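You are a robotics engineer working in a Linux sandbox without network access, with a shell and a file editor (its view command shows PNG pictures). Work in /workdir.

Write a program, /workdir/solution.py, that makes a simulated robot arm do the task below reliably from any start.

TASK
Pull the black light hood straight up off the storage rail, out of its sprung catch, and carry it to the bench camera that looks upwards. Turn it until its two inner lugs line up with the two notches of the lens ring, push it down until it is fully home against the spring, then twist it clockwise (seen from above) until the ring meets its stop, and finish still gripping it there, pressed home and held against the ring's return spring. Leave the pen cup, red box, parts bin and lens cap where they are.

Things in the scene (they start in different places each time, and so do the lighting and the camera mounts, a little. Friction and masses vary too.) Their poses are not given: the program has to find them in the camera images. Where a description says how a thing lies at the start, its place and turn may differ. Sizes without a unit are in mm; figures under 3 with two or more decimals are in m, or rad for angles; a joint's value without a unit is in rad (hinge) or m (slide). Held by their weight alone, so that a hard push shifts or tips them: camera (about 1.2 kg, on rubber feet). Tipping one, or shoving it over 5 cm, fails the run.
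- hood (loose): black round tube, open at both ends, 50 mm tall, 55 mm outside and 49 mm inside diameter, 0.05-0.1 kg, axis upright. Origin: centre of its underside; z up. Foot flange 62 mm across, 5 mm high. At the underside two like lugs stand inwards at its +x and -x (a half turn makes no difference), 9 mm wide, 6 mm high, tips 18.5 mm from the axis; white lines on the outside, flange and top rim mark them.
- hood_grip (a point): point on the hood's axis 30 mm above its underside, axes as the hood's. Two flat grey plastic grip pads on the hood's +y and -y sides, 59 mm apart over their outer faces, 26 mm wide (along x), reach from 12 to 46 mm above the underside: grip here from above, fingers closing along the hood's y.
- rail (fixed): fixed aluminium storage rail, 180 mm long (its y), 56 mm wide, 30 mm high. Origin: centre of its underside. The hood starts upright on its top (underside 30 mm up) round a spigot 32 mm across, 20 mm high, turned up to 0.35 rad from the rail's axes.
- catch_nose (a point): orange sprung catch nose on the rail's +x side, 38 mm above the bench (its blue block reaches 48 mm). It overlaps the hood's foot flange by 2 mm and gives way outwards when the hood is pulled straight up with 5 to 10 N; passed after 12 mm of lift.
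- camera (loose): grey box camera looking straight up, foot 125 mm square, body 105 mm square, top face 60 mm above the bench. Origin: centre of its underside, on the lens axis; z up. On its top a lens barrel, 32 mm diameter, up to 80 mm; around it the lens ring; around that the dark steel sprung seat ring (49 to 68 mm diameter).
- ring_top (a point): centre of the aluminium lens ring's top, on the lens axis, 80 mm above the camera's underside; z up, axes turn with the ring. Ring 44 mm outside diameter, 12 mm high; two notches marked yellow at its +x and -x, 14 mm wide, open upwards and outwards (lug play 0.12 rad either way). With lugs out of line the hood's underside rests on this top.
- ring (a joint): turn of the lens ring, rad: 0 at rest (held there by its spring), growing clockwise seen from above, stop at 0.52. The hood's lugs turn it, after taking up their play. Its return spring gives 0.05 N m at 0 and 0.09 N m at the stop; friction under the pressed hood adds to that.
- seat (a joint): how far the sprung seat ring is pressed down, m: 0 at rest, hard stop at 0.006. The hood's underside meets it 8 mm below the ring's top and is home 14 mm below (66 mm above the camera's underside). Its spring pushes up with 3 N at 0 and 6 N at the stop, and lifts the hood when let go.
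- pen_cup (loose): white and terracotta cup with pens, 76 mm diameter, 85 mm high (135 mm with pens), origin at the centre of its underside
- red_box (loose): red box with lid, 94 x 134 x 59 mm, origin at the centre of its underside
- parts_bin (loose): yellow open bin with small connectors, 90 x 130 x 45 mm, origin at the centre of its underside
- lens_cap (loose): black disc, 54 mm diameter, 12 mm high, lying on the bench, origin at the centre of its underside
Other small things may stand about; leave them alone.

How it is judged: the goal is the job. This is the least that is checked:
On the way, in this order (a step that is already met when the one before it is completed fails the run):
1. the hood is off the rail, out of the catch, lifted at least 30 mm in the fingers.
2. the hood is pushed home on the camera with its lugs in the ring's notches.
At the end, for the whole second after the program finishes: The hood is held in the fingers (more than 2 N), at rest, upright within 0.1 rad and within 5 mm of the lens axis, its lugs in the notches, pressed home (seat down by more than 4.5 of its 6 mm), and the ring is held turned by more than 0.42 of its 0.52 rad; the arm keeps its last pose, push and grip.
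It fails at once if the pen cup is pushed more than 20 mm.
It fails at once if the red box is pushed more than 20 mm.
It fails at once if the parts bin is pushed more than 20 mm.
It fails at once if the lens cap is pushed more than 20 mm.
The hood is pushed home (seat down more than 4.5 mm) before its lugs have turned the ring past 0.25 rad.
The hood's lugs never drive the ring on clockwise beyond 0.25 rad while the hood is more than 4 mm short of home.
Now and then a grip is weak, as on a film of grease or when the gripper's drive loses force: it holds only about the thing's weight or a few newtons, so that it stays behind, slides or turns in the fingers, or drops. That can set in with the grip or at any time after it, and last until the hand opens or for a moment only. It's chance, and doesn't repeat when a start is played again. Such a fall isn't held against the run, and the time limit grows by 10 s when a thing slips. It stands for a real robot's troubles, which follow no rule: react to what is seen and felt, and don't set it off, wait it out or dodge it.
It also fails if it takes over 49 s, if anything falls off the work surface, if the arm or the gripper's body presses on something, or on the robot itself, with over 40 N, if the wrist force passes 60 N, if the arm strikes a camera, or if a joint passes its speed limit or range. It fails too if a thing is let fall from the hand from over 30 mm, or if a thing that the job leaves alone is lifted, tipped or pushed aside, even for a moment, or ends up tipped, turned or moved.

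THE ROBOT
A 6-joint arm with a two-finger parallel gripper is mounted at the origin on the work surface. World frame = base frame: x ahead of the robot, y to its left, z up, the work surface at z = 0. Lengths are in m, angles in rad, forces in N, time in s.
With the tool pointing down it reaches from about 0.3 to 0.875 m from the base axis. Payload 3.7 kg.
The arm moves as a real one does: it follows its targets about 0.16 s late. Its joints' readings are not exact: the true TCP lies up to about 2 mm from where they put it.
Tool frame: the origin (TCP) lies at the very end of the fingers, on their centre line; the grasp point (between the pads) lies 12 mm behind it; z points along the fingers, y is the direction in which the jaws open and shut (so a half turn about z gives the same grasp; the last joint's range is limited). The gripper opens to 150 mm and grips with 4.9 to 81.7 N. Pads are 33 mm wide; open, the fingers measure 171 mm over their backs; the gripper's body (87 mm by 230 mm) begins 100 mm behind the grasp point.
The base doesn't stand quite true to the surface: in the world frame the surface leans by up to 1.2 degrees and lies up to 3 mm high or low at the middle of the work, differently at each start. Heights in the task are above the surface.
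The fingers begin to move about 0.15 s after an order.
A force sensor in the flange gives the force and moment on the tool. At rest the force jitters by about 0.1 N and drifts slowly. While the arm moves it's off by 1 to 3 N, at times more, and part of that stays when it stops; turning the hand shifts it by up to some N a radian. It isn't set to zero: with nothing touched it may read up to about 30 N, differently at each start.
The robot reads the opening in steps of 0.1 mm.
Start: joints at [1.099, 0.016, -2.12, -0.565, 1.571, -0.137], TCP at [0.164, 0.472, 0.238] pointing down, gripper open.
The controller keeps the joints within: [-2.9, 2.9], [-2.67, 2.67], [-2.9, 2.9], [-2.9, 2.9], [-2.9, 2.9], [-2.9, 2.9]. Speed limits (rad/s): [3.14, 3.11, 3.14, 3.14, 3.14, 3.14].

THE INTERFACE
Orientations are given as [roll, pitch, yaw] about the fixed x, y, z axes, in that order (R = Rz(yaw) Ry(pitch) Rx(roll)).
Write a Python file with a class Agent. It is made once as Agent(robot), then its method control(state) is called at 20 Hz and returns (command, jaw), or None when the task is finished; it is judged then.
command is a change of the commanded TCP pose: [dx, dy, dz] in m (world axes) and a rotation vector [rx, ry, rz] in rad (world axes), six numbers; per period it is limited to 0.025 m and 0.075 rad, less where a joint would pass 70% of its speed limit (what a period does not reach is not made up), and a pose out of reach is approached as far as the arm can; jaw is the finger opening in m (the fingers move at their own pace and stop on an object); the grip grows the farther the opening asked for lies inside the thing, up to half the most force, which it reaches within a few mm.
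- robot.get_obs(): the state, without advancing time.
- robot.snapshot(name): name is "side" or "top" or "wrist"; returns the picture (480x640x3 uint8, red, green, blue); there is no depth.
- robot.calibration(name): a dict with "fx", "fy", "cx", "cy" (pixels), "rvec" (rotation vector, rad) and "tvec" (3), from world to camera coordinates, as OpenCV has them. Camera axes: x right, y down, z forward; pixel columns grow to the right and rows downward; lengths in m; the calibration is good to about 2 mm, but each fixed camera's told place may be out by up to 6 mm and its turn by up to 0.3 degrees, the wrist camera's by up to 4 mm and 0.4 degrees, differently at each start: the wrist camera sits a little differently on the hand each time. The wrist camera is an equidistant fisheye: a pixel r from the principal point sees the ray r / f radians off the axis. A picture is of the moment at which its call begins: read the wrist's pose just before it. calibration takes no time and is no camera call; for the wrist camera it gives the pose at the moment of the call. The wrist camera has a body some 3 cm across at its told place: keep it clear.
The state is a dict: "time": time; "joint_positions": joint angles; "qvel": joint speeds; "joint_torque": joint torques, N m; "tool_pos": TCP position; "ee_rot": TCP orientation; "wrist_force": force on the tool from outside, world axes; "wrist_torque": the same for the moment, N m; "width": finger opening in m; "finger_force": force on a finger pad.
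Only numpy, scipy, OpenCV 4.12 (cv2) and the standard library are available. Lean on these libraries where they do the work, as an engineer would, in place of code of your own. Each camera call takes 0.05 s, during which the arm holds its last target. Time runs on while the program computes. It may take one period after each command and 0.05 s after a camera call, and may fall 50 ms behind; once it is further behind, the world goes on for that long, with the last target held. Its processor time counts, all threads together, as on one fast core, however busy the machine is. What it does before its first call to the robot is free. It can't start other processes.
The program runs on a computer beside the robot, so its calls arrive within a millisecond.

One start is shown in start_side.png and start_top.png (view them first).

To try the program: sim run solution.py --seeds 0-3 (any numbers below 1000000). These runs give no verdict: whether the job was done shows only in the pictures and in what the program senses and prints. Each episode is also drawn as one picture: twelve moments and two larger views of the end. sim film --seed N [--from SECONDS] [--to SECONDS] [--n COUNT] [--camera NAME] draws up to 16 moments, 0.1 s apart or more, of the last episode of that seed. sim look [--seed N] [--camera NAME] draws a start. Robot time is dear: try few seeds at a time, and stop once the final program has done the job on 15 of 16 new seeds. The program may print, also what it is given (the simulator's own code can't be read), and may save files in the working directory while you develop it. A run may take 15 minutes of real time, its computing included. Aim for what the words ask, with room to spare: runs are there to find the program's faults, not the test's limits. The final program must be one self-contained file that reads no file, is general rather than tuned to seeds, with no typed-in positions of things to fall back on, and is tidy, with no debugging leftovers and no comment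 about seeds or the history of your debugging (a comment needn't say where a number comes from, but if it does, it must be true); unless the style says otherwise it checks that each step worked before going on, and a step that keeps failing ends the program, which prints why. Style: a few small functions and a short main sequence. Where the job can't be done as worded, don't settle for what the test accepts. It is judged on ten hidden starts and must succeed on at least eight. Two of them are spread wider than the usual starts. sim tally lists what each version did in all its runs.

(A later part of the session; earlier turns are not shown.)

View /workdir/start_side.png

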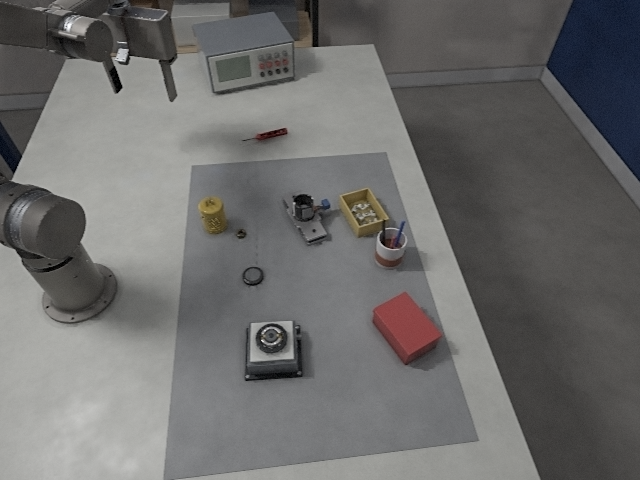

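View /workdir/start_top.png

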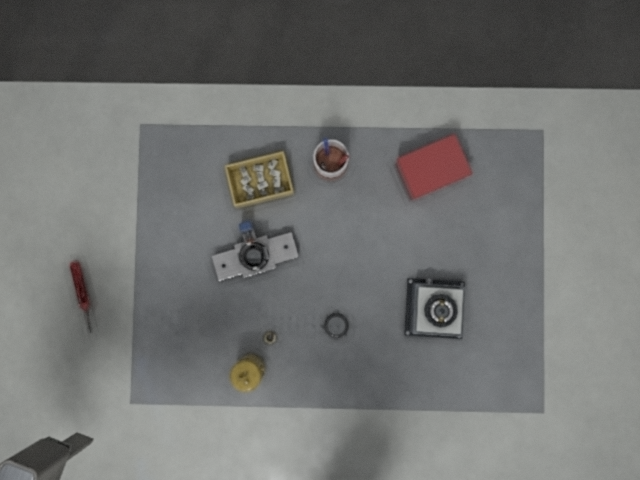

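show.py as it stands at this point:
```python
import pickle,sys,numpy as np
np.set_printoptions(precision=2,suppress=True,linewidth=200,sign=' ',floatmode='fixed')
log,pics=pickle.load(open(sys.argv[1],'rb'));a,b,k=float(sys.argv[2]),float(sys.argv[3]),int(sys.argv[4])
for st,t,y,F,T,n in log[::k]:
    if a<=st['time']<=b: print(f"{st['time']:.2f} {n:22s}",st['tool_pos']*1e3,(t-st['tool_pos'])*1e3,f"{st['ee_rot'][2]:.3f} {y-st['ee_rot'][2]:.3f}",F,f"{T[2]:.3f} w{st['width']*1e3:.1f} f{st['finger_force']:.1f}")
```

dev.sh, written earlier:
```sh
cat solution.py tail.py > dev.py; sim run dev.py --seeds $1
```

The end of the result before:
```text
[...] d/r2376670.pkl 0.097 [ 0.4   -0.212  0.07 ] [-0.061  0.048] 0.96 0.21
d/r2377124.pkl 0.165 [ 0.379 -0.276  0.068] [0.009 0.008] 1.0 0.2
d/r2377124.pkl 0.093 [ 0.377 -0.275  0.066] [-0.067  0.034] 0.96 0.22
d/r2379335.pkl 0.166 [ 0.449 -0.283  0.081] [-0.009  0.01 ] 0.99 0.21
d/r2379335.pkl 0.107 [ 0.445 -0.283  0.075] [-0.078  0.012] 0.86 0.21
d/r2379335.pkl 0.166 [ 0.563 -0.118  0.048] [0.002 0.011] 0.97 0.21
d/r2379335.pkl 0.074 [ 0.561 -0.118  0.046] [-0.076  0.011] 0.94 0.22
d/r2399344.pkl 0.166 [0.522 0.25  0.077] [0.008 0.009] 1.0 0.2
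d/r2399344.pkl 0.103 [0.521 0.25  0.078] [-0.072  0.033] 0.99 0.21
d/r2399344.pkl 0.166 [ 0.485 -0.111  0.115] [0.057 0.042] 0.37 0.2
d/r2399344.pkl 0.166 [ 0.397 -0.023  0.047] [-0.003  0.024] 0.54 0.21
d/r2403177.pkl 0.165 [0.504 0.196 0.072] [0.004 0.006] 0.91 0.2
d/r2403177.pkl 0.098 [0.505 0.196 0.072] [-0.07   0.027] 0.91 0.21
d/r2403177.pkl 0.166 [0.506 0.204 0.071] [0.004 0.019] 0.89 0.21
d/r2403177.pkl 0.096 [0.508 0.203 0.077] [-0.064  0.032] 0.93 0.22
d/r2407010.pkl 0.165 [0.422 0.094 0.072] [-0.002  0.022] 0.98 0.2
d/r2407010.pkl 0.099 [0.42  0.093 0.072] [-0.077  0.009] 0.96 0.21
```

```bash
cd /workdir; sed -n '265,$p' solution.py; awk 'length>110' solution.py; sim run solution.py --seeds 200-203
```

```text

def notch_direction(view, ring):
    """Yaw of the line through the two yellow notches."""
    rgb = view.sample(ring[:3] + grid(0.024, 0.024, 0.0004), view.image).astype(np.float32)
    yellow = (rgb[..., :2].min(-1) - rgb[..., 2]) / (rgb.max(-1) + 10) > 0.2
    m = cv2.moments(yellow.T.astype(np.uint8))
    if m["m00"] < 100:
        raise GiveUp("the ring's yellow notches cannot be seen")
    return 0.5 * np.arctan2(2 * m["mu11"], m["mu20"] - m["mu02"])


def locate_roughly(top, name, pattern, size, z, symmetry):
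    """Pose of a thing's top face in the top camera's picture."""
    score, pose = match(top, pattern, size, np.array([0.55, 0, z]), (0.30, 0.50), 0.003,
                        np.arange(0, symmetry, 0.1))[0]
    print(f"{name} near {pose[:2].round(3)} (match {score:.2f})")
    if score < 0.4:
        raise GiveUp(f"the {name} is not in the top picture")
    return pose


def find_hood(view, near, heights, span):
    """Pose and fit of the likeliest upright hood within span of near, its rim at one of the heights."""
    guesses = [pose for z in heights for _, pose in
               match(view, hood_pattern, 0.033, at_height(near, z), (span, span), 0.0012,
                     np.arange(0, np.pi, 0.08))[:3]]
    return max((fit([view], hood_edges, guess, [0.01, 0.01, 0.005, 0.01, 0.01, 0.1], (0.003, 0.002))
                for guess in guesses), key=lambda f: f[1])


def free_spot(top, near):
    """A bare place on the bench, well within reach and not far from near."""
    step = 0.003
    patch = np.array([0.5, 0, 0.02]) + grid(0.35, 0.55, step)
    outlines = cv2.Canny(cv2.GaussianBlur(top.sample(patch, top.image), (0, 0), 1), 25, 50)
    room = cv2.distanceTransform(255 - outlines, cv2.DIST_L2, 5) * step
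    merit = np.minimum(room, 0.12) - 0.1 * np.linalg.norm((patch - near)[..., :2], axis=-1)
    reach = np.linalg.norm(patch[..., :2], axis=-1)
    merit[(reach < 0.40) | (reach > 0.66) | (abs(patch[..., 1]) > 0.40)] = -np.inf
    return patch[np.unravel_index(merit.argmax(), merit.shape)]


# ---------------------------------------------------------------- arm

class Arm:
    """The hand, always pointing down, with its commanded place, yaw and opening."""

    def __init__(self, robot):
        self.robot, self.state = robot, robot.get_obs()
        self.target, self.target_yaw = self.pos.copy(), self.yaw
        self.jaw, self.mount_error = JAW_OPEN, np.zeros(3)
        self.tare_force, self.tare_torque = np.zeros(3), np.zeros(3)
        self.grip_height = np.inf

    pos = property(lambda self: np.array(self.state["tool_pos"]))
    yaw = property(lambda self: self.state["ee_rot"][2])
    force = property(lambda self: self.state["wrist_force"] - self.tare_force)
    torque = property(lambda self: self.state["wrist_torque"] - self.tare_torque)

    def look(self):
        return View(self.robot, "wrist").correct(self.mount_error)

    def holding(self):
        return self.jaw == JAW_SHUT and self.state["width"] > JAW_SHUT + 0.010

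    def holding_firmly(self):
        return abs(self.state["width"] - GRIP_WIDTH) < 0.002 and self.state["finger_force"] > FIRM_GRIP

    def check_holding(self):
        if not self.holding():
            raise StepFailed("the hood has left the fingers")

    def check_clear(self):
        if self.force[2] > 10:
            raise StepFailed("the fingers came down on something")

    def step(self, shift=(0, 0, 0), twist=0.0):
        self.target, self.target_yaw = self.target + shift, self.target_yaw + twist
        yield np.r_[shift, 0, 0, twist], self.jaw

    def wait(self, seconds):
        for _ in range(round(seconds / DT)):
            yield from self.step()

    def halt(self):
        """Take back the part of the commanded motion that the arm has not yet made."""
        yield from self.step(np.clip(self.pos - self.target, -0.014, 0.014),
                             np.clip(wrap(self.yaw - self.target_yaw), -0.07, 0.07))

    def open(self):
        self.jaw = JAW_OPEN
        yield from self.wait(0.5)

    def tare(self):
        readings = []
        for _ in range(4):
            yield from self.step()
            readings.append([self.state["wrist_force"], self.state["wrist_torque"]])
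        self.tare_force, self.tare_torque = np.mean(readings, axis=0)

    def move(self, goal, yaw=None, speed=0.45, check=None):
        """Glide in a straight line at up to speed, calling check every period."""
        shift, twist = goal - self.target, 0.0 if yaw is None else yaw - self.target_yaw
        periods = int(np.pi / 2 * max(np.linalg.norm(shift) / speed / DT, abs(twist) / 0.065)) + 4
        for share in np.diff(1 - np.cos(np.linspace(0, np.pi, periods + 1))) / 2:
            yield from self.step(shift * share, twist * share)
            if check:
                check()

    def visit(self, goal, yaw=None, speed=0.45, check=None):
        """Move and come to rest, making up for any part of the way the controller left out."""
        for _ in range(3):
            yield from self.move(goal, yaw, speed, check)
            yield from self.wait(0.3)
            if np.linalg.norm(self.pos - goal) < 0.005 and abs(wrap(self.yaw - self.target_yaw)) < 0.02:
                return
            self.target, self.target_yaw = self.pos, self.target_yaw + wrap(self.yaw - self.target_yaw)
        raise GiveUp(f"the arm cannot reach {goal.round(3)}")

    def trim(self, goal):
        """Take out the small error that the joints' friction leaves."""
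        for _ in range(10):
            if np.linalg.norm(goal - self.pos) < 0.0005:
                break
            yield from self.step(0.15 * (goal - self.pos))


# ---------------------------------------------------------------- steps

def survey_ring(arm, rough):
    """Measure the lens ring, and with it the wrist camera's mount, from three sides."""
    first, last, views = bearing(rough) + 1.1, bearing(rough) - 0.4, []
    for place, yaw in ((at_height(rough, TRAVEL_Z), first), (at_height(rough, 0.14), last),
                       (at_height(rough, 0.14) - LENS_AHEAD * turn(last)[:, 0], last)):
        yield from arm.visit(place, yaw)
        views.append(arm.look())
    _, pose = match(views[-1], camera_pattern, 0.055, rough[:3], (0.04, 0.04), 0.002,
                    np.arange(0, np.pi / 2, 0.06))[0]
    pose[2], spread = RING_HEIGHT, [0.02, 0.02, 0.02, 0.01, 0.01, 0.2]
    pose, _ = fit(views[1:], camera_edges, pose, spread, (0.005, 0.002))
    pose, agree = fit(views, camera_edges, np.r_[pose[:3], 0, 0, pose[5], 0, 0], spread + [0.004] * 2,
                      (0.009, 0.004, 0.002, 0.0012))
    if agree < 0.6:
        raise GiveUp(f"the bench camera does not fit its model (fit {agree:.2f})")
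    arm.mount_error = np.r_[pose[6:], 0]
    ring = np.r_[pose[:3], 0, 0, nearest_half_turn(notch_direction(views[-1], pose), bearing(pose) + 0.3)]
    print(f"ring at {ring[:3].round(4)}, yaw {ring[5]:.3f} (fit {agree:.2f}); "
          f"wrist camera off by {arm.mount_error[:2].round(4)}")
    return ring


def spot_hood(arm, near, heights, span):
    """Put the wrist camera straight above the hood; return that view and the hood's pose in it."""
    yaw = nearest_half_turn(near[5], bearing(near))
    yield from arm.move(at_height(arm.target, TRAVEL_Z))
    for _ in range(3):
        yield from arm.visit(at_height(near, TRAVEL_Z) - LENS_AHEAD * turn(yaw)[:, 0], yaw)
        view = arm.look()
        pose, agree = find_hood(view, near, heights, span)
        if agree > 0.7 and np.linalg.norm((pose - near)[:2]) < 0.025:
            return view, pose
        near, span = pose, LOST_SPAN
    raise GiveUp("no upright hood is to be seen; it may have fallen over")


def survey_hood(arm, near, heights, span):
    """Measure the standing hood: from straight above, then from over its grip."""
    above, pose = yield from spot_hood(arm, near, heights, span)
    pose[5] = nearest_half_turn(pose[5], bearing(pose))
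    yield from arm.move(at_height(arm.target + (pose[:3] - arm.target) / 2, TRAVEL_Z), pose[5])
    yield from arm.visit(pose[:3] + 0.025 * UP, pose[5])
    pose, agree = fit([above, arm.look()], hood_edges, pose, [0.01, 0.01, 0.01, 0.02, 0.02, 0.1],
                      (0.004, 0.002, 0.0012))
    print(f"hood at {pose[:3].round(4)}, yaw {pose[5]:.3f} (fit {agree:.2f})")
    if agree < 0.6:
        raise StepFailed("the two pictures of the hood disagree")
    return pose


def look_at_held(arm, held, model, tilt):
    """The held hood's pose, free to have slid along the fingers and tilted, and the fit's quality."""
    view = arm.look().in_hand_axes()
    guess = slide_to_contrast(view, model, held, UP, (-0.030, 0.015))
    pose, agree = fit([view], model, guess, [1e-5, 0.001, 0.003, 1e-4, tilt, 0.02], (0.002, 0.0012))
    print(f"in hand: slid {(pose[2] - held[2]) * 1000:.1f} mm, tilt {pose[4]:.3f} (fit {agree:.2f})")
    return pose, agree


def check_not_slid(arm, held):
    pose, agree = look_at_held(arm, held, rim_edges, 1e-4)
    if agree < 0.4 or abs(pose[2] - held[2]) > 0.003:
        raise SlippedOnSeat("the hood has slid in the fingers")


def grip(arm, hood):
    """Grip the hood by its pads; return its pose from the fingertips, in the hand's level axes."""
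    place = hood[:3] - GRIP_DEPTH * UP
    yield from arm.tare()
    yield from arm.visit(place, hood[5], speed=0.08, check=arm.check_clear)
    yield from arm.trim(place)
    arm.jaw, arm.grip_height = JAW_SHUT, place[2]
    yield from arm.wait(0.6)
    if not arm.holding_firmly():
        raise StepFailed(f"no firm grip ({arm.state['width'] * 1000:.1f} mm, {arm.state['finger_force']:.1f} N)")
    view, held = arm.look().in_hand_axes(), np.r_[0, 0, hood[2] - arm.pos[2], 0, 0, 0]
    held = slide_to_contrast(view, rim_edges, held, [1, 0, 0], (-0.005, 0.005))
    held, agree = fit([view], rim_edges, held, [0.002, 0.002, 1e-5, 1e-4, 1e-4, 0.02], (0.002, 0.0012))
    print(f"gripped, rim at {(held[:3] * 1000).round(1)} mm from the fingertips (fit {agree:.2f})")
    return held


def underside(hood):
    return hood[:3] - HOOD_HEIGHT * axes(hood)[:, 2]


def over_ring(ring, held, gap):
    """Fingertip place that puts the hood's underside on the lens axis, gap above the ring."""
    return ring[:3] + gap * UP - turn(ring[5]) @ underside(held)


def carry(arm, ring, held):
    """Pull the hood straight up and bring it, lugs lined up, to just above the ring."""
    yield from arm.move(arm.target + 0.035 * UP, speed=0.07, check=arm.check_holding)
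    for place, yaw in ((arm.target, None), (over_ring(ring, held, 0), ring[5])):
        height = TRAVEL_Z + GRIP_DEPTH - held[2]
        yield from arm.visit(at_height(place, height), yaw, speed=0.3, check=arm.check_holding)
        held, agree = look_at_held(arm, held, lifted_hood_edges, 0.05)
        if agree < 0.6 or held[2] < GRIP_DEPTH / 2 or abs(held[4]) > 0.08:
            raise StepFailed("the hood hangs badly in the fingers")
    yield from arm.visit(over_ring(ring, held, 0.006), speed=0.15, check=arm.check_holding)
    return held


def yield_to_force(arm):
    """The shift that brings the force back within bounds: little sideways, a firm push down."""
    excess = arm.force - np.clip(arm.force, [-5, -5, PUSH_RANGE[0]], [5, 5, PUSH_RANGE[1]])
    return np.clip(excess * [2e-5, 2e-5, 4e-5 if excess[2] < 0 else 2e-5], -0.0006, 0.0006)


def push_down(arm, home):
    """Descend on the line through home until the push is met; return the height above home."""
    met = 0
    for _ in range(140):
        steer = 0.1 * (home - arm.pos) * [1, 1, 0] if arm.force[2] < 2 else 0
        yield from arm.step(yield_to_force(arm) + steer)
        met = met + 1 if arm.force[2] > HOME_FORCE + 3 else 0
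        arm.check_holding()
        if arm.pos[2] - home[2] < (-0.005 if arm.holding_firmly() else HOME_DEPTH - SEAT_DEPTH):
            break
        if met >= 6:
            return arm.pos[2] - home[2]
    raise SlippedOnSeat("the grip does not bear the push")


def press_home(arm, ring, held):
    """Push the hood home; should it stand on the ring's top, try a little to each side."""
    for nudge in 0.0015 * np.array([[0, 0, 0], [1, 0, 0], [-1, 0, 0], [0, 1, 0], [0, -1, 0]]):
        nudge = turn(ring[5]) @ nudge
        yield from arm.trim(at_height(over_ring(ring, held, 0) + nudge, arm.pos[2]))
        yield from arm.tare()
        short = yield from push_down(arm, over_ring(ring, held, -HOME_DEPTH) + nudge)
        print(f"pushing with {arm.force[2]:.1f} N, {short * 1000:.1f} mm above the expected home")
        check_not_slid(arm, held)
        if short < 0.004:
            return
        yield from arm.visit(over_ring(ring, held, 0.003), speed=0.05)
    raise GiveUp("the hood does not go down over the ring")


def twist(arm, ring, held):
    """Turn the pressed hood clockwise until the torque rises at the stop, and hold it there."""
    height, torques = arm.pos[2], []

    def press_and_turn(angle):
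        swing = (turn(arm.target_yaw) - turn(arm.target_yaw + angle)) @ underside(held)
        yield from arm.step(yield_to_force(arm) + swing, angle)
        if not arm.holding_firmly() or arm.force[2] < HOME_FORCE or arm.pos[2] < height - 0.002:
            raise SlippedOnSeat(f"the grip gave way in the twist (push {arm.force[2]:.1f} N)")

    while ring[5] - arm.target_yaw < RING_TRAVEL + 0.02:
        yield from press_and_turn(-0.015)
        torques.append(arm.torque[2])
    at_stop = np.median(torques[-8:]) + STOP_TORQUE
    while arm.torque[2] < at_stop:
        yield from press_and_turn(-0.005)
        if ring[5] - arm.target_yaw > RING_TRAVEL + 2 * LUG_PLAY + 0.08:
            raise SlippedOnSeat("the ring's stop was not felt")
    yield from press_and_turn(0.6 * wrap(arm.yaw - arm.target_yaw))
    for _ in range(12):
        yield from press_and_turn(-0.001 if arm.torque[2] < at_stop else 0.0)
    turned = wrap(ring[5] - arm.yaw)
    print(f"turned {turned:.3f} rad; torque {arm.torque[2]:.2f} N m "
          f"({at_stop - STOP_TORQUE:.2f} before the stop), push {arm.force[2]:.1f} N")
    if turned < RING_TRAVEL or arm.torque[2] < at_stop - STOP_TORQUE / 2:
        raise SlippedOnSeat("the hood is not held against the stop")
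    check_not_slid(arm, held)
    yield from press_and_turn(0.0)


def release_on_seat(arm, ring):
    """Turn back and let go; return the pose in which the seat's spring leaves the hood."""
    yield from arm.halt()
    yield from arm.move(arm.target, ring[5])
    yield from arm.open()
    return ring + np.r_[(HOOD_HEIGHT - SEAT_DEPTH) * UP, 0, 0, 0]


def put_down(arm, place):
    """Stand the hood, wherever it sits in the fingers, on the bench at place."""
    for goal in (at_height(arm.target, TRAVEL_Z), at_height(place, TRAVEL_Z), place + 0.055 * UP):
        yield from arm.move(goal, speed=0.3, check=arm.check_holding)
    yield from arm.wait(0.2)
    yield from arm.tare()
    while arm.force[2] < 3 and arm.pos[2] > place[2] + 0.012 and arm.holding():
        yield from arm.step(-0.001 * UP)
    yield from arm.halt()


def let_go(arm, top, bench_z):
    """Free the hand, first putting down a hood that has been lifted; return where to look for it."""
    if arm.holding() and arm.pos[2] > arm.grip_height + 0.012:
        try:
            yield from put_down(arm, at_height(free_spot(top, arm.pos), bench_z))
        except StepFailed as trouble:
            print(trouble)
    near = np.r_[arm.target, 0, 0, arm.yaw]
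    yield from arm.halt()
    yield from arm.open()
    return near


def job(arm):
    top = View(arm.robot, "top")
    near = locate_roughly(top, "rail", rail_pattern, 0.095, RAIL_HEIGHT, 2 * np.pi)
    ring = yield from survey_ring(arm, locate_roughly(top, "camera", camera_pattern, 0.06, 0.06, np.pi / 2))
    bench_z = ring[2] - RING_HEIGHT
    stands, span, seated = [RAIL_HEIGHT], 0.03, None
    for _ in range(ATTEMPTS):
        try:
            if seated is None:
                hood = yield from survey_hood(arm, near, bench_z + HOOD_HEIGHT + np.array(stands), span)
                held = yield from grip(arm, hood)
                held = yield from carry(arm, ring, held)
            else:
                held = yield from grip(arm, seated)
            yield from press_home(arm, ring, held)
            yield from twist(arm, ring, held)
            print("done: the hood is held home against the ring's stop")
            return
        except SlippedOnSeat as trouble:
            print(f"{arm.state['time']:.1f} s: {trouble}; gripping again")
            seated = yield from release_on_seat(arm, ring)
        except StepFailed as trouble:
            print(f"{arm.state['time']:.1f} s: {trouble}; starting over")
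            near = yield from let_go(arm, top, bench_z)
            stands, span, seated = [0.0, RAIL_HEIGHT, RING_HEIGHT - SEAT_DEPTH], LOST_SPAN, None
    raise GiveUp(f"{ATTEMPTS} attempts failed")


class Agent:
    def __init__(self, robot):
        self.arm = Arm(robot)
        self.job = job(self.arm)

    def control(self, state):
        self.arm.state = state
        try:
            return next(self.job, None)
        except GiveUp as reason:
            print(f"giving up: {reason}")
            return None
        raise StepFailed(f"no firm grip ({arm.state['width'] * 1000:.1f} mm, {arm.state['finger_force']:.1f} N)")
seed 200: ran (26.78 s, 0.33 s of it while the program computed)
  peaks (forces smoothed over 0.04 s; joint_speed as a share of its limit): {'wrist_N': 27.89, 'joint_speed': 0.38}
  printed:
    rail near [0.565 0.288] (match 0.70)
    camera near [ 0.445 -0.138] (match 0.78)
    ring at [ 0.4489 -0.1299  0.076 ], yaw -0.189 (fit 0.95); wrist camera off by [-0.0017 -0.0017]
    hood at [0.567  0.2925 0.0752], yaw -0.693 (fit 0.89)
    gripped, rim at [-0.3 -0.5 32.1] mm from the fingertips (fit 1.00)
    in hand: slid -0.1 mm, tilt 0.004 (fit 0.96)
    in hand: slid 0.6 mm, tilt 0.002 (fit 0.88)
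    pushing with 18.0 N, -0.5 mm above the expected home
    in hand: slid 0.3 mm, tilt 0.002 (fit 0.98)
    turned 0.686 rad; torque 0.26 N m (0.00 before the stop), push 14.8 N
    in hand: slid -0.3 mm, tilt 0.002 (fit 0.98)
    done: the hood is held home against the ring's stop
seed 201: ran (28.38 s, 0.33 s of it while the program computed)
  peaks (forces smoothed over 0.04 s; joint_speed as a share of its limit): {'wrist_N': 19.97, 'joint_speed': 0.37}
  printed:
    rail near [0.52  0.288] (match 0.74)
    camera near [ 0.526 -0.294] (match 0.66)
    ring at [ 0.526  -0.2959  0.0688], yaw 0.068 (fit 0.93); wrist camera off by [-0.0005 -0.0005]
    hood at [0.5161 0.283  0.075 ], yaw -0.135 (fit 0.95)
    gripped, rim at [-0.6  0.3 32.1] mm from the fingertips (fit 1.00)
    in hand: slid -5.2 mm, tilt 0.025 (fit 0.90)
    in hand: slid 0.4 mm, tilt 0.024 (fit 0.91)
    pushing with 18.4 N, -1.1 mm above the expected home
    in hand: slid 0.3 mm, tilt 0.024 (fit 1.00)
    turned 0.664 rad; torque 0.40 N m (0.17 before the stop), push 19.2 N
    in hand: slid 0.2 mm, tilt 0.024 (fit 1.00)
    done: the hood is held home against the ring's stop
seed 202: ran (26.73 s, 0.33 s of it while the program computed)
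  peaks (forces smoothed over 0.04 s; joint_speed as a share of its limit): {'wrist_N': 23.96, 'joint_speed': 0.44}
  printed:
    rail near [0.496 0.261] (match 0.78)
    camera near [ 0.385 -0.216] (match 0.75)
    ring at [ 0.383  -0.2129  0.0742], yaw 0.534 (fit 0.98); wrist camera off by [ 0.0021 -0.0017]
    hood at [0.4912 0.2598 0.0749], yaw 0.244 (fit 0.91)
    gripped, rim at [-0.7  0.3 32.1] mm from the fingertips (fit 0.96)
    in hand: slid -0.7 mm, tilt 0.022 (fit 0.91)
    in hand: slid -0.1 mm, tilt 0.022 (fit 0.94)
    pushing with 23.4 N, -1.3 mm above the expected home
    in hand: slid 0.3 mm, tilt 0.022 (fit 1.00)
    turned 0.660 rad; torque 0.44 N m (0.17 before the stop), push 16.4 N
    in hand: slid 0.5 mm, tilt 0.022 (fit 0.98)
    done: the hood is held home against the ring's stop
seed 203: ran (41.8 s, 0.8 s of it while the program computed)
  peaks (forces smoothed over 0.04 s; joint_speed as a share of its limit): {'wrist_N': 21.3, 'joint_speed': 0.38}
  printed:
    rail near [0.499 0.144] (match 0.74)
    camera near [ 0.418 -0.066] (match 0.80)
    ring at [ 0.4205 -0.0714  0.076 ], yaw -0.093 (fit 0.98); wrist camera off by [-0.0005  0.0002]
    hood at [0.4992 0.1387 0.0738], yaw -0.154 (fit 0.91)
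    11.4 s: no firm grip (59.0 mm, 1.9 N); starting over
    hood at [0.4994 0.139  0.0745], yaw -0.158 (fit 0.96)
    17.3 s: no firm grip (59.0 mm, 8.2 N); starting over
    hood at [0.4993 0.1394 0.0739], yaw -0.158 (fit 0.94)
    23.1 s: no firm grip (59.0 mm, 6.4 N); starting over
    hood at [0.4997 0.1397 0.0744], yaw -0.161 (fit 0.96)
    gripped, rim at [-0.2  0.3 32.1] mm from the fingertips (fit 0.85)
    in hand: slid -0.2 mm, tilt 0.014 (fit 0.79)
    in hand: slid -0.2 mm, tilt 0.021 (fit 0.70)
    pushing with 21.4 N, 0.0 mm above the expected home
    in hand: slid 0.3 mm, tilt 0.021 (fit 0.83)
    turned 0.672 rad; torque 0.51 N m (0.26 before the stop), push 17.0 N
    in hand: slid 0.3 mm, tilt 0.021 (fit 0.88)
    done: the hood is held home against the ring's stop
seed 200 drawn, picture: /workdir/pics/film_23_200.png
seed 201 drawn, picture: /workdir/pics/film_23_201.png
seed 202 drawn, picture: /workdir/pics/film_23_202.png
seed 203 drawn, picture: /workdir/pics/film_23_203.png
4 run
```

```bash
cd /workdir; sh dev.sh 203; python3 show.py $(ls -t d/r*|head -1) 10.5 12.6 1 | cut -c1-170; for f in d/r2377124 d/r2379335 d/r2375447 d/r2407010; do python3 show.py $f.pkl 8 14 1 | grep grip/wait | awk '{printf "%s/%s ",$(NF-1),$NF}'; echo; done
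```

```text
seed 203: ran (24.09 s, 0.29 s of it while the program computed)
  peaks (forces smoothed over 0.04 s; joint_speed as a share of its limit): {'wrist_N': 26.44, 'joint_speed': 0.38}
  printed:
    rail near [0.499 0.144] (match 0.74)
    camera near [ 0.418 -0.066] (match 0.80)
    ring at [ 0.4205 -0.0714  0.0759], yaw -0.094 (fit 0.97); wrist camera off by [-0.0005  0.0002]
    hood at [0.4991 0.1387 0.0738], yaw -0.157 (fit 0.95)
    gripped, rim at [-0.4  0.3 32. ] mm from the fingertips (fit 0.88)
    in hand: slid -0.3 mm, tilt 0.009 (fit 0.87)
    in hand: slid -0.1 mm, tilt 0.012 (fit 0.84)
    pushing with 25.1 N, -0.6 mm above the expected home
    in hand: slid 0.4 mm, tilt 0.012 (fit 0.85)
    turned 0.671 rad; torque 0.53 N m (0.26 before the stop), push 17.8 N
    in hand: slid 0.3 mm, tilt 0.012 (fit 0.96)
    done: the hood is held home against the ring's stop
    /workdir/d/r2420016.pkl
seed 203 drawn, picture: /workdir/pics/film_24_203.png
1 run
10.54 grip/trim              [ 499.40  138.91   42.51] [-0.37 -0.25 -0.92] -0.157 -0.000 [ 0.81  0.04  0.11] -0.004 w77.9 f0.0
10.59 grip/trim              [ 499.38  138.90   42.46] [-0.39 -0.27 -0.97] -0.157 -0.000 [ 0.63 -0.09  0.14] 0.000 w77.9 f0.0
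10.64 grip/trim              [ 499.33  138.89   42.36] [-0.38 -0.27 -0.95] -0.157 -0.000 [ 0.62  0.01  0.01] 0.003 w77.9 f0.0
10.69 grip/wait              [ 499.27  138.90   42.24] [-0.31 -0.29 -0.83] -0.156 -0.000 [ 0.35 -0.18  0.02] -0.014 w77.9 f0.0
10.74 grip/wait              [ 499.20  138.88   42.12] [-0.24 -0.27 -0.71] -0.156 -0.000 [ 0.56 -0.06  0.47] -0.002 w77.9 f0.0
10.79 grip/wait              [ 499.11  138.85   41.95] [-0.15 -0.24 -0.54] -0.156 -0.000 [ 0.54 -0.20  0.36] 0.001 w77.9 f0.0
10.84 grip/wait              [ 499.07  138.82   41.85] [-0.11 -0.21 -0.43] -0.156 -0.000 [ 0.59 -0.05  0.07] -0.001 w77.9 f0.0
10.89 grip/wait              [ 499.04  138.78   41.79] [-0.09 -0.17 -0.38] -0.157 -0.000 [ 0.59  0.15  0.25] -0.011 w74.2 f0.0
10.94 grip/wait              [ 499.03  138.76   41.75] [-0.07 -0.14 -0.34] -0.157 0.000 [ 0.55 -0.20  0.25] -0.003 w67.0 f0.0
10.99 grip/wait              [ 499.04  138.73   41.76] [-0.09 -0.12 -0.35] -0.157 0.000 [ 0.26 -1.68  1.14] -0.010 w59.0 f11.1
11.04 grip/wait              [ 499.07  138.73   41.77] [-0.11 -0.12 -0.36] -0.157 0.000 [ 0.29  0.05  0.15] 0.004 w58.9 f40.8
11.09 grip/wait              [ 499.07  138.75   41.78] [-0.11 -0.14 -0.37] -0.157 -0.000 [ 0.12 -0.20 -0.11] 0.010 w58.9 f40.8
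11.14 grip/wait              [ 499.08  138.73   41.76] [-0.12 -0.12 -0.35] -0.157 0.000 [ 0.40 -0.18  0.11] 0.000 w58.9 f40.8
11.19 grip/wait              [ 499.07  138.74   41.76] [-0.12 -0.13 -0.35] -0.157 0.000 [ 0.48 -0.14  0.07] 0.011 w58.9 f40.8
11.24 grip/wait              [ 499.06  138.73   41.77] [-0.11 -0.12 -0.36] -0.157 0.000 [ 0.26  0.06 -0.05] 0.001 w58.9 f40.8
11.29 carry/move             [ 499.06  138.72   41.77] [-0.10 -0.11 -0.12] -0.157 0.000 [ 0.29 -0.19  0.06] 0.004 w58.9 f40.8
11.39 carry/move             [ 499.07  138.75   41.77] [-0.11 -0.13  0.59] -0.157 0.000 [ 0.47  0.41  0.01] -0.001 w58.9 f40.8
11.44 carry/move             [ 499.07  138.75   41.78] [-0.12 -0.13  1.74] -0.157 0.000 [ 0.39  0.30  0.25] 0.001 w58.9 f40.8
11.49 carry/move             [ 499.06  138.74   41.77] [-0.11 -0.13  3.34] -0.157 0.000 [ 0.45  0.28 -0.10] -0.004 w58.9 f40.8
11.54 carry/move             [ 498.95  138.72   41.77] [ 0.01 -0.11  5.29] -0.157 0.000 [ 0.44 -0.02 -0.66] 0.006 w58.9 f40.8
11.59 carry/move             [ 498.48  138.64   41.95] [ 0.48 -0.03  7.39] -0.157 0.000 [ 0.12  0.22 -1.02] -0.003 w58.9 f40.8
11.64 carry/move             [ 497.98  138.59   42.72] [ 0.98  0.02  9.16] -0.157 0.000 [ 0.31  0.13 -0.86] 0.001 w58.9 f40.8
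11.69 carry/move             [ 497.74  138.55   44.20] [  1.21   0.06  10.41] -0.157 0.000 [-0.14  0.08 -1.36] 0.002 w58.9 f40.8
11.74 carry/move             [ 497.29  138.63   45.88] [ 1.67 -0.02 11.58] -0.157 0.000 [-2.81  1.44 -2.03] 0.005 w58.9 f40.8
11.79 carry/move             [ 497.30  138.67   48.24] [ 1.66 -0.06 12.11] -0.157 0.000 [-2.00  2.05 -1.74] 0.004 w58.9 f40.8
11.84 carry/move             [ 497.77  138.70   51.15] [ 1.19 -0.09 12.05] -0.157 0.000 [-0.74  1.13 -1.40] 0.005 w58.9 f40.8
11.89 carry/move             [ 498.70  138.77   54.57] [ 0.26 -0.16 11.37] -0.157 0.000 [ 0.38  0.47 -0.56] -0.000 w58.9 f40.8
11.94 carry/move             [ 499.31  138.85   57.86] [-0.35 -0.24 10.63] -0.157 -0.000 [ 1.18  1.01 -0.95] -0.011 w58.9 f40.8
11.99 carry/move             [ 499.51  138.86   60.86] [-0.56 -0.24  9.90] -0.157 0.000 [-0.01  0.39 -0.76] 0.005 w58.9 f40.8
12.04 carry/move             [ 499.49  138.87   63.69] [-0.53 -0.25  9.03] -0.157 0.000 [ 0.58  0.45 -1.14] -0.003 w58.9 f40.8
12.09 carry/move             [ 499.46  138.84   66.35] [-0.50 -0.23  7.95] -0.157 0.000 [ 1.11  0.66 -0.77] 0.000 w58.9 f40.8
12.14 carry/move             [ 499.41  138.83   68.78] [-0.45 -0.22  6.68] -0.157 0.000 [ 1.16  0.50 -0.62] 0.004 w58.9 f40.8
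12.19 carry/move             [ 499.41  138.82   70.99] [-0.45 -0.21  5.18] -0.157 0.000 [ 0.74  0.38 -1.27] -0.005 w58.9 f40.8
12.24 carry/move             [ 499.38  138.83   72.88] [-0.42 -0.21  3.53] -0.157 0.000 [ 0.75  0.43 -1.08] -0.003 w58.9 f40.8
12.29 carry/visit/move       [ 499.37  138.80   74.42] [-0.41 -0.19  3.28] -0.157 0.000 [ 0.27  0.70 -0.30] -0.011 w58.9 f40.8
12.34 carry/visit/move       [ 499.37  138.79   75.54] [-0.41 -0.18  5.94] -0.157 0.000 [ 0.44  0.24 -0.08] -0.006 w58.9 f40.8
12.39 carry/visit/move       [ 499.21  138.76   76.25] [-0.26 -0.15 11.30] -0.157 0.000 [ 0.42 -0.03 -0.55] -0.007 w58.9 f40.8
12.44 carry/visit/move       [ 498.79  138.71   76.95] [ 0.17 -0.10 18.59] -0.157 -0.000 [ 0.71  0.21 -1.05] -0.011 w58.9 f40.8
12.49 carry/visit/move       [ 498.18  138.61   78.55] [ 0.78 -0.00 26.44] -0.157 0.000 [ 0.91  0.79 -1.70] -0.005 w58.9 f40.8
12.54 carry/visit/move       [ 497.69  138.55   81.88] [  1.27   0.06  33.47] -0.157 0.000 [ 0.87  0.46 -2.03] 0.001 w58.9 f40.8
12.59 carry/visit/move       [ 497.55  138.53   87.35] [  1.41   0.08  38.68] -0.157 0.000 [ 0.18  0.82 -2.72] 0.003 w58.9 f40.8
w77.9/f0.0 w77.9/f0.0 w77.9/f0.0 w77.9/f0.0 w74.2/f0.0 w67.0/f0.0 w59.0/f19.8 w58.9/f40.7 w58.9/f40.7 w58.9/f40.7 w58.9/f40.7 w58.9/f40.7 
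w77.9/f0.0 w77.9/f0.0 w77.9/f0.0 w77.9/f0.0 w74.2/f0.0 w67.0/f0.0 w58.9/f9.5 w58.9/f40.8 w58.9/f40.8 w58.9/f40.8 w58.9/f40.8 w58.9/f40.8 
w77.9/f0.0 w77.9/f0.0 w77.9/f0.0 w77.9/f0.0 w74.2/f0.0 w67.0/f0.0 w58.9/f8.6 w58.9/f40.8 w58.9/f40.8 w58.9/f40.8 w58.9/f40.9 w58.9/f40.9 
w77.9/f0.0 w77.9/f0.0 w77.9/f0.0 w77.9/f0.0 w74.2/f0.0 w67.0/f0.0 w58.9/f12.4 w58.9/f40.8 w58.9/f40.8 w58.9/f40.8 w58.9/f40.8 w58.9/f40.8
```

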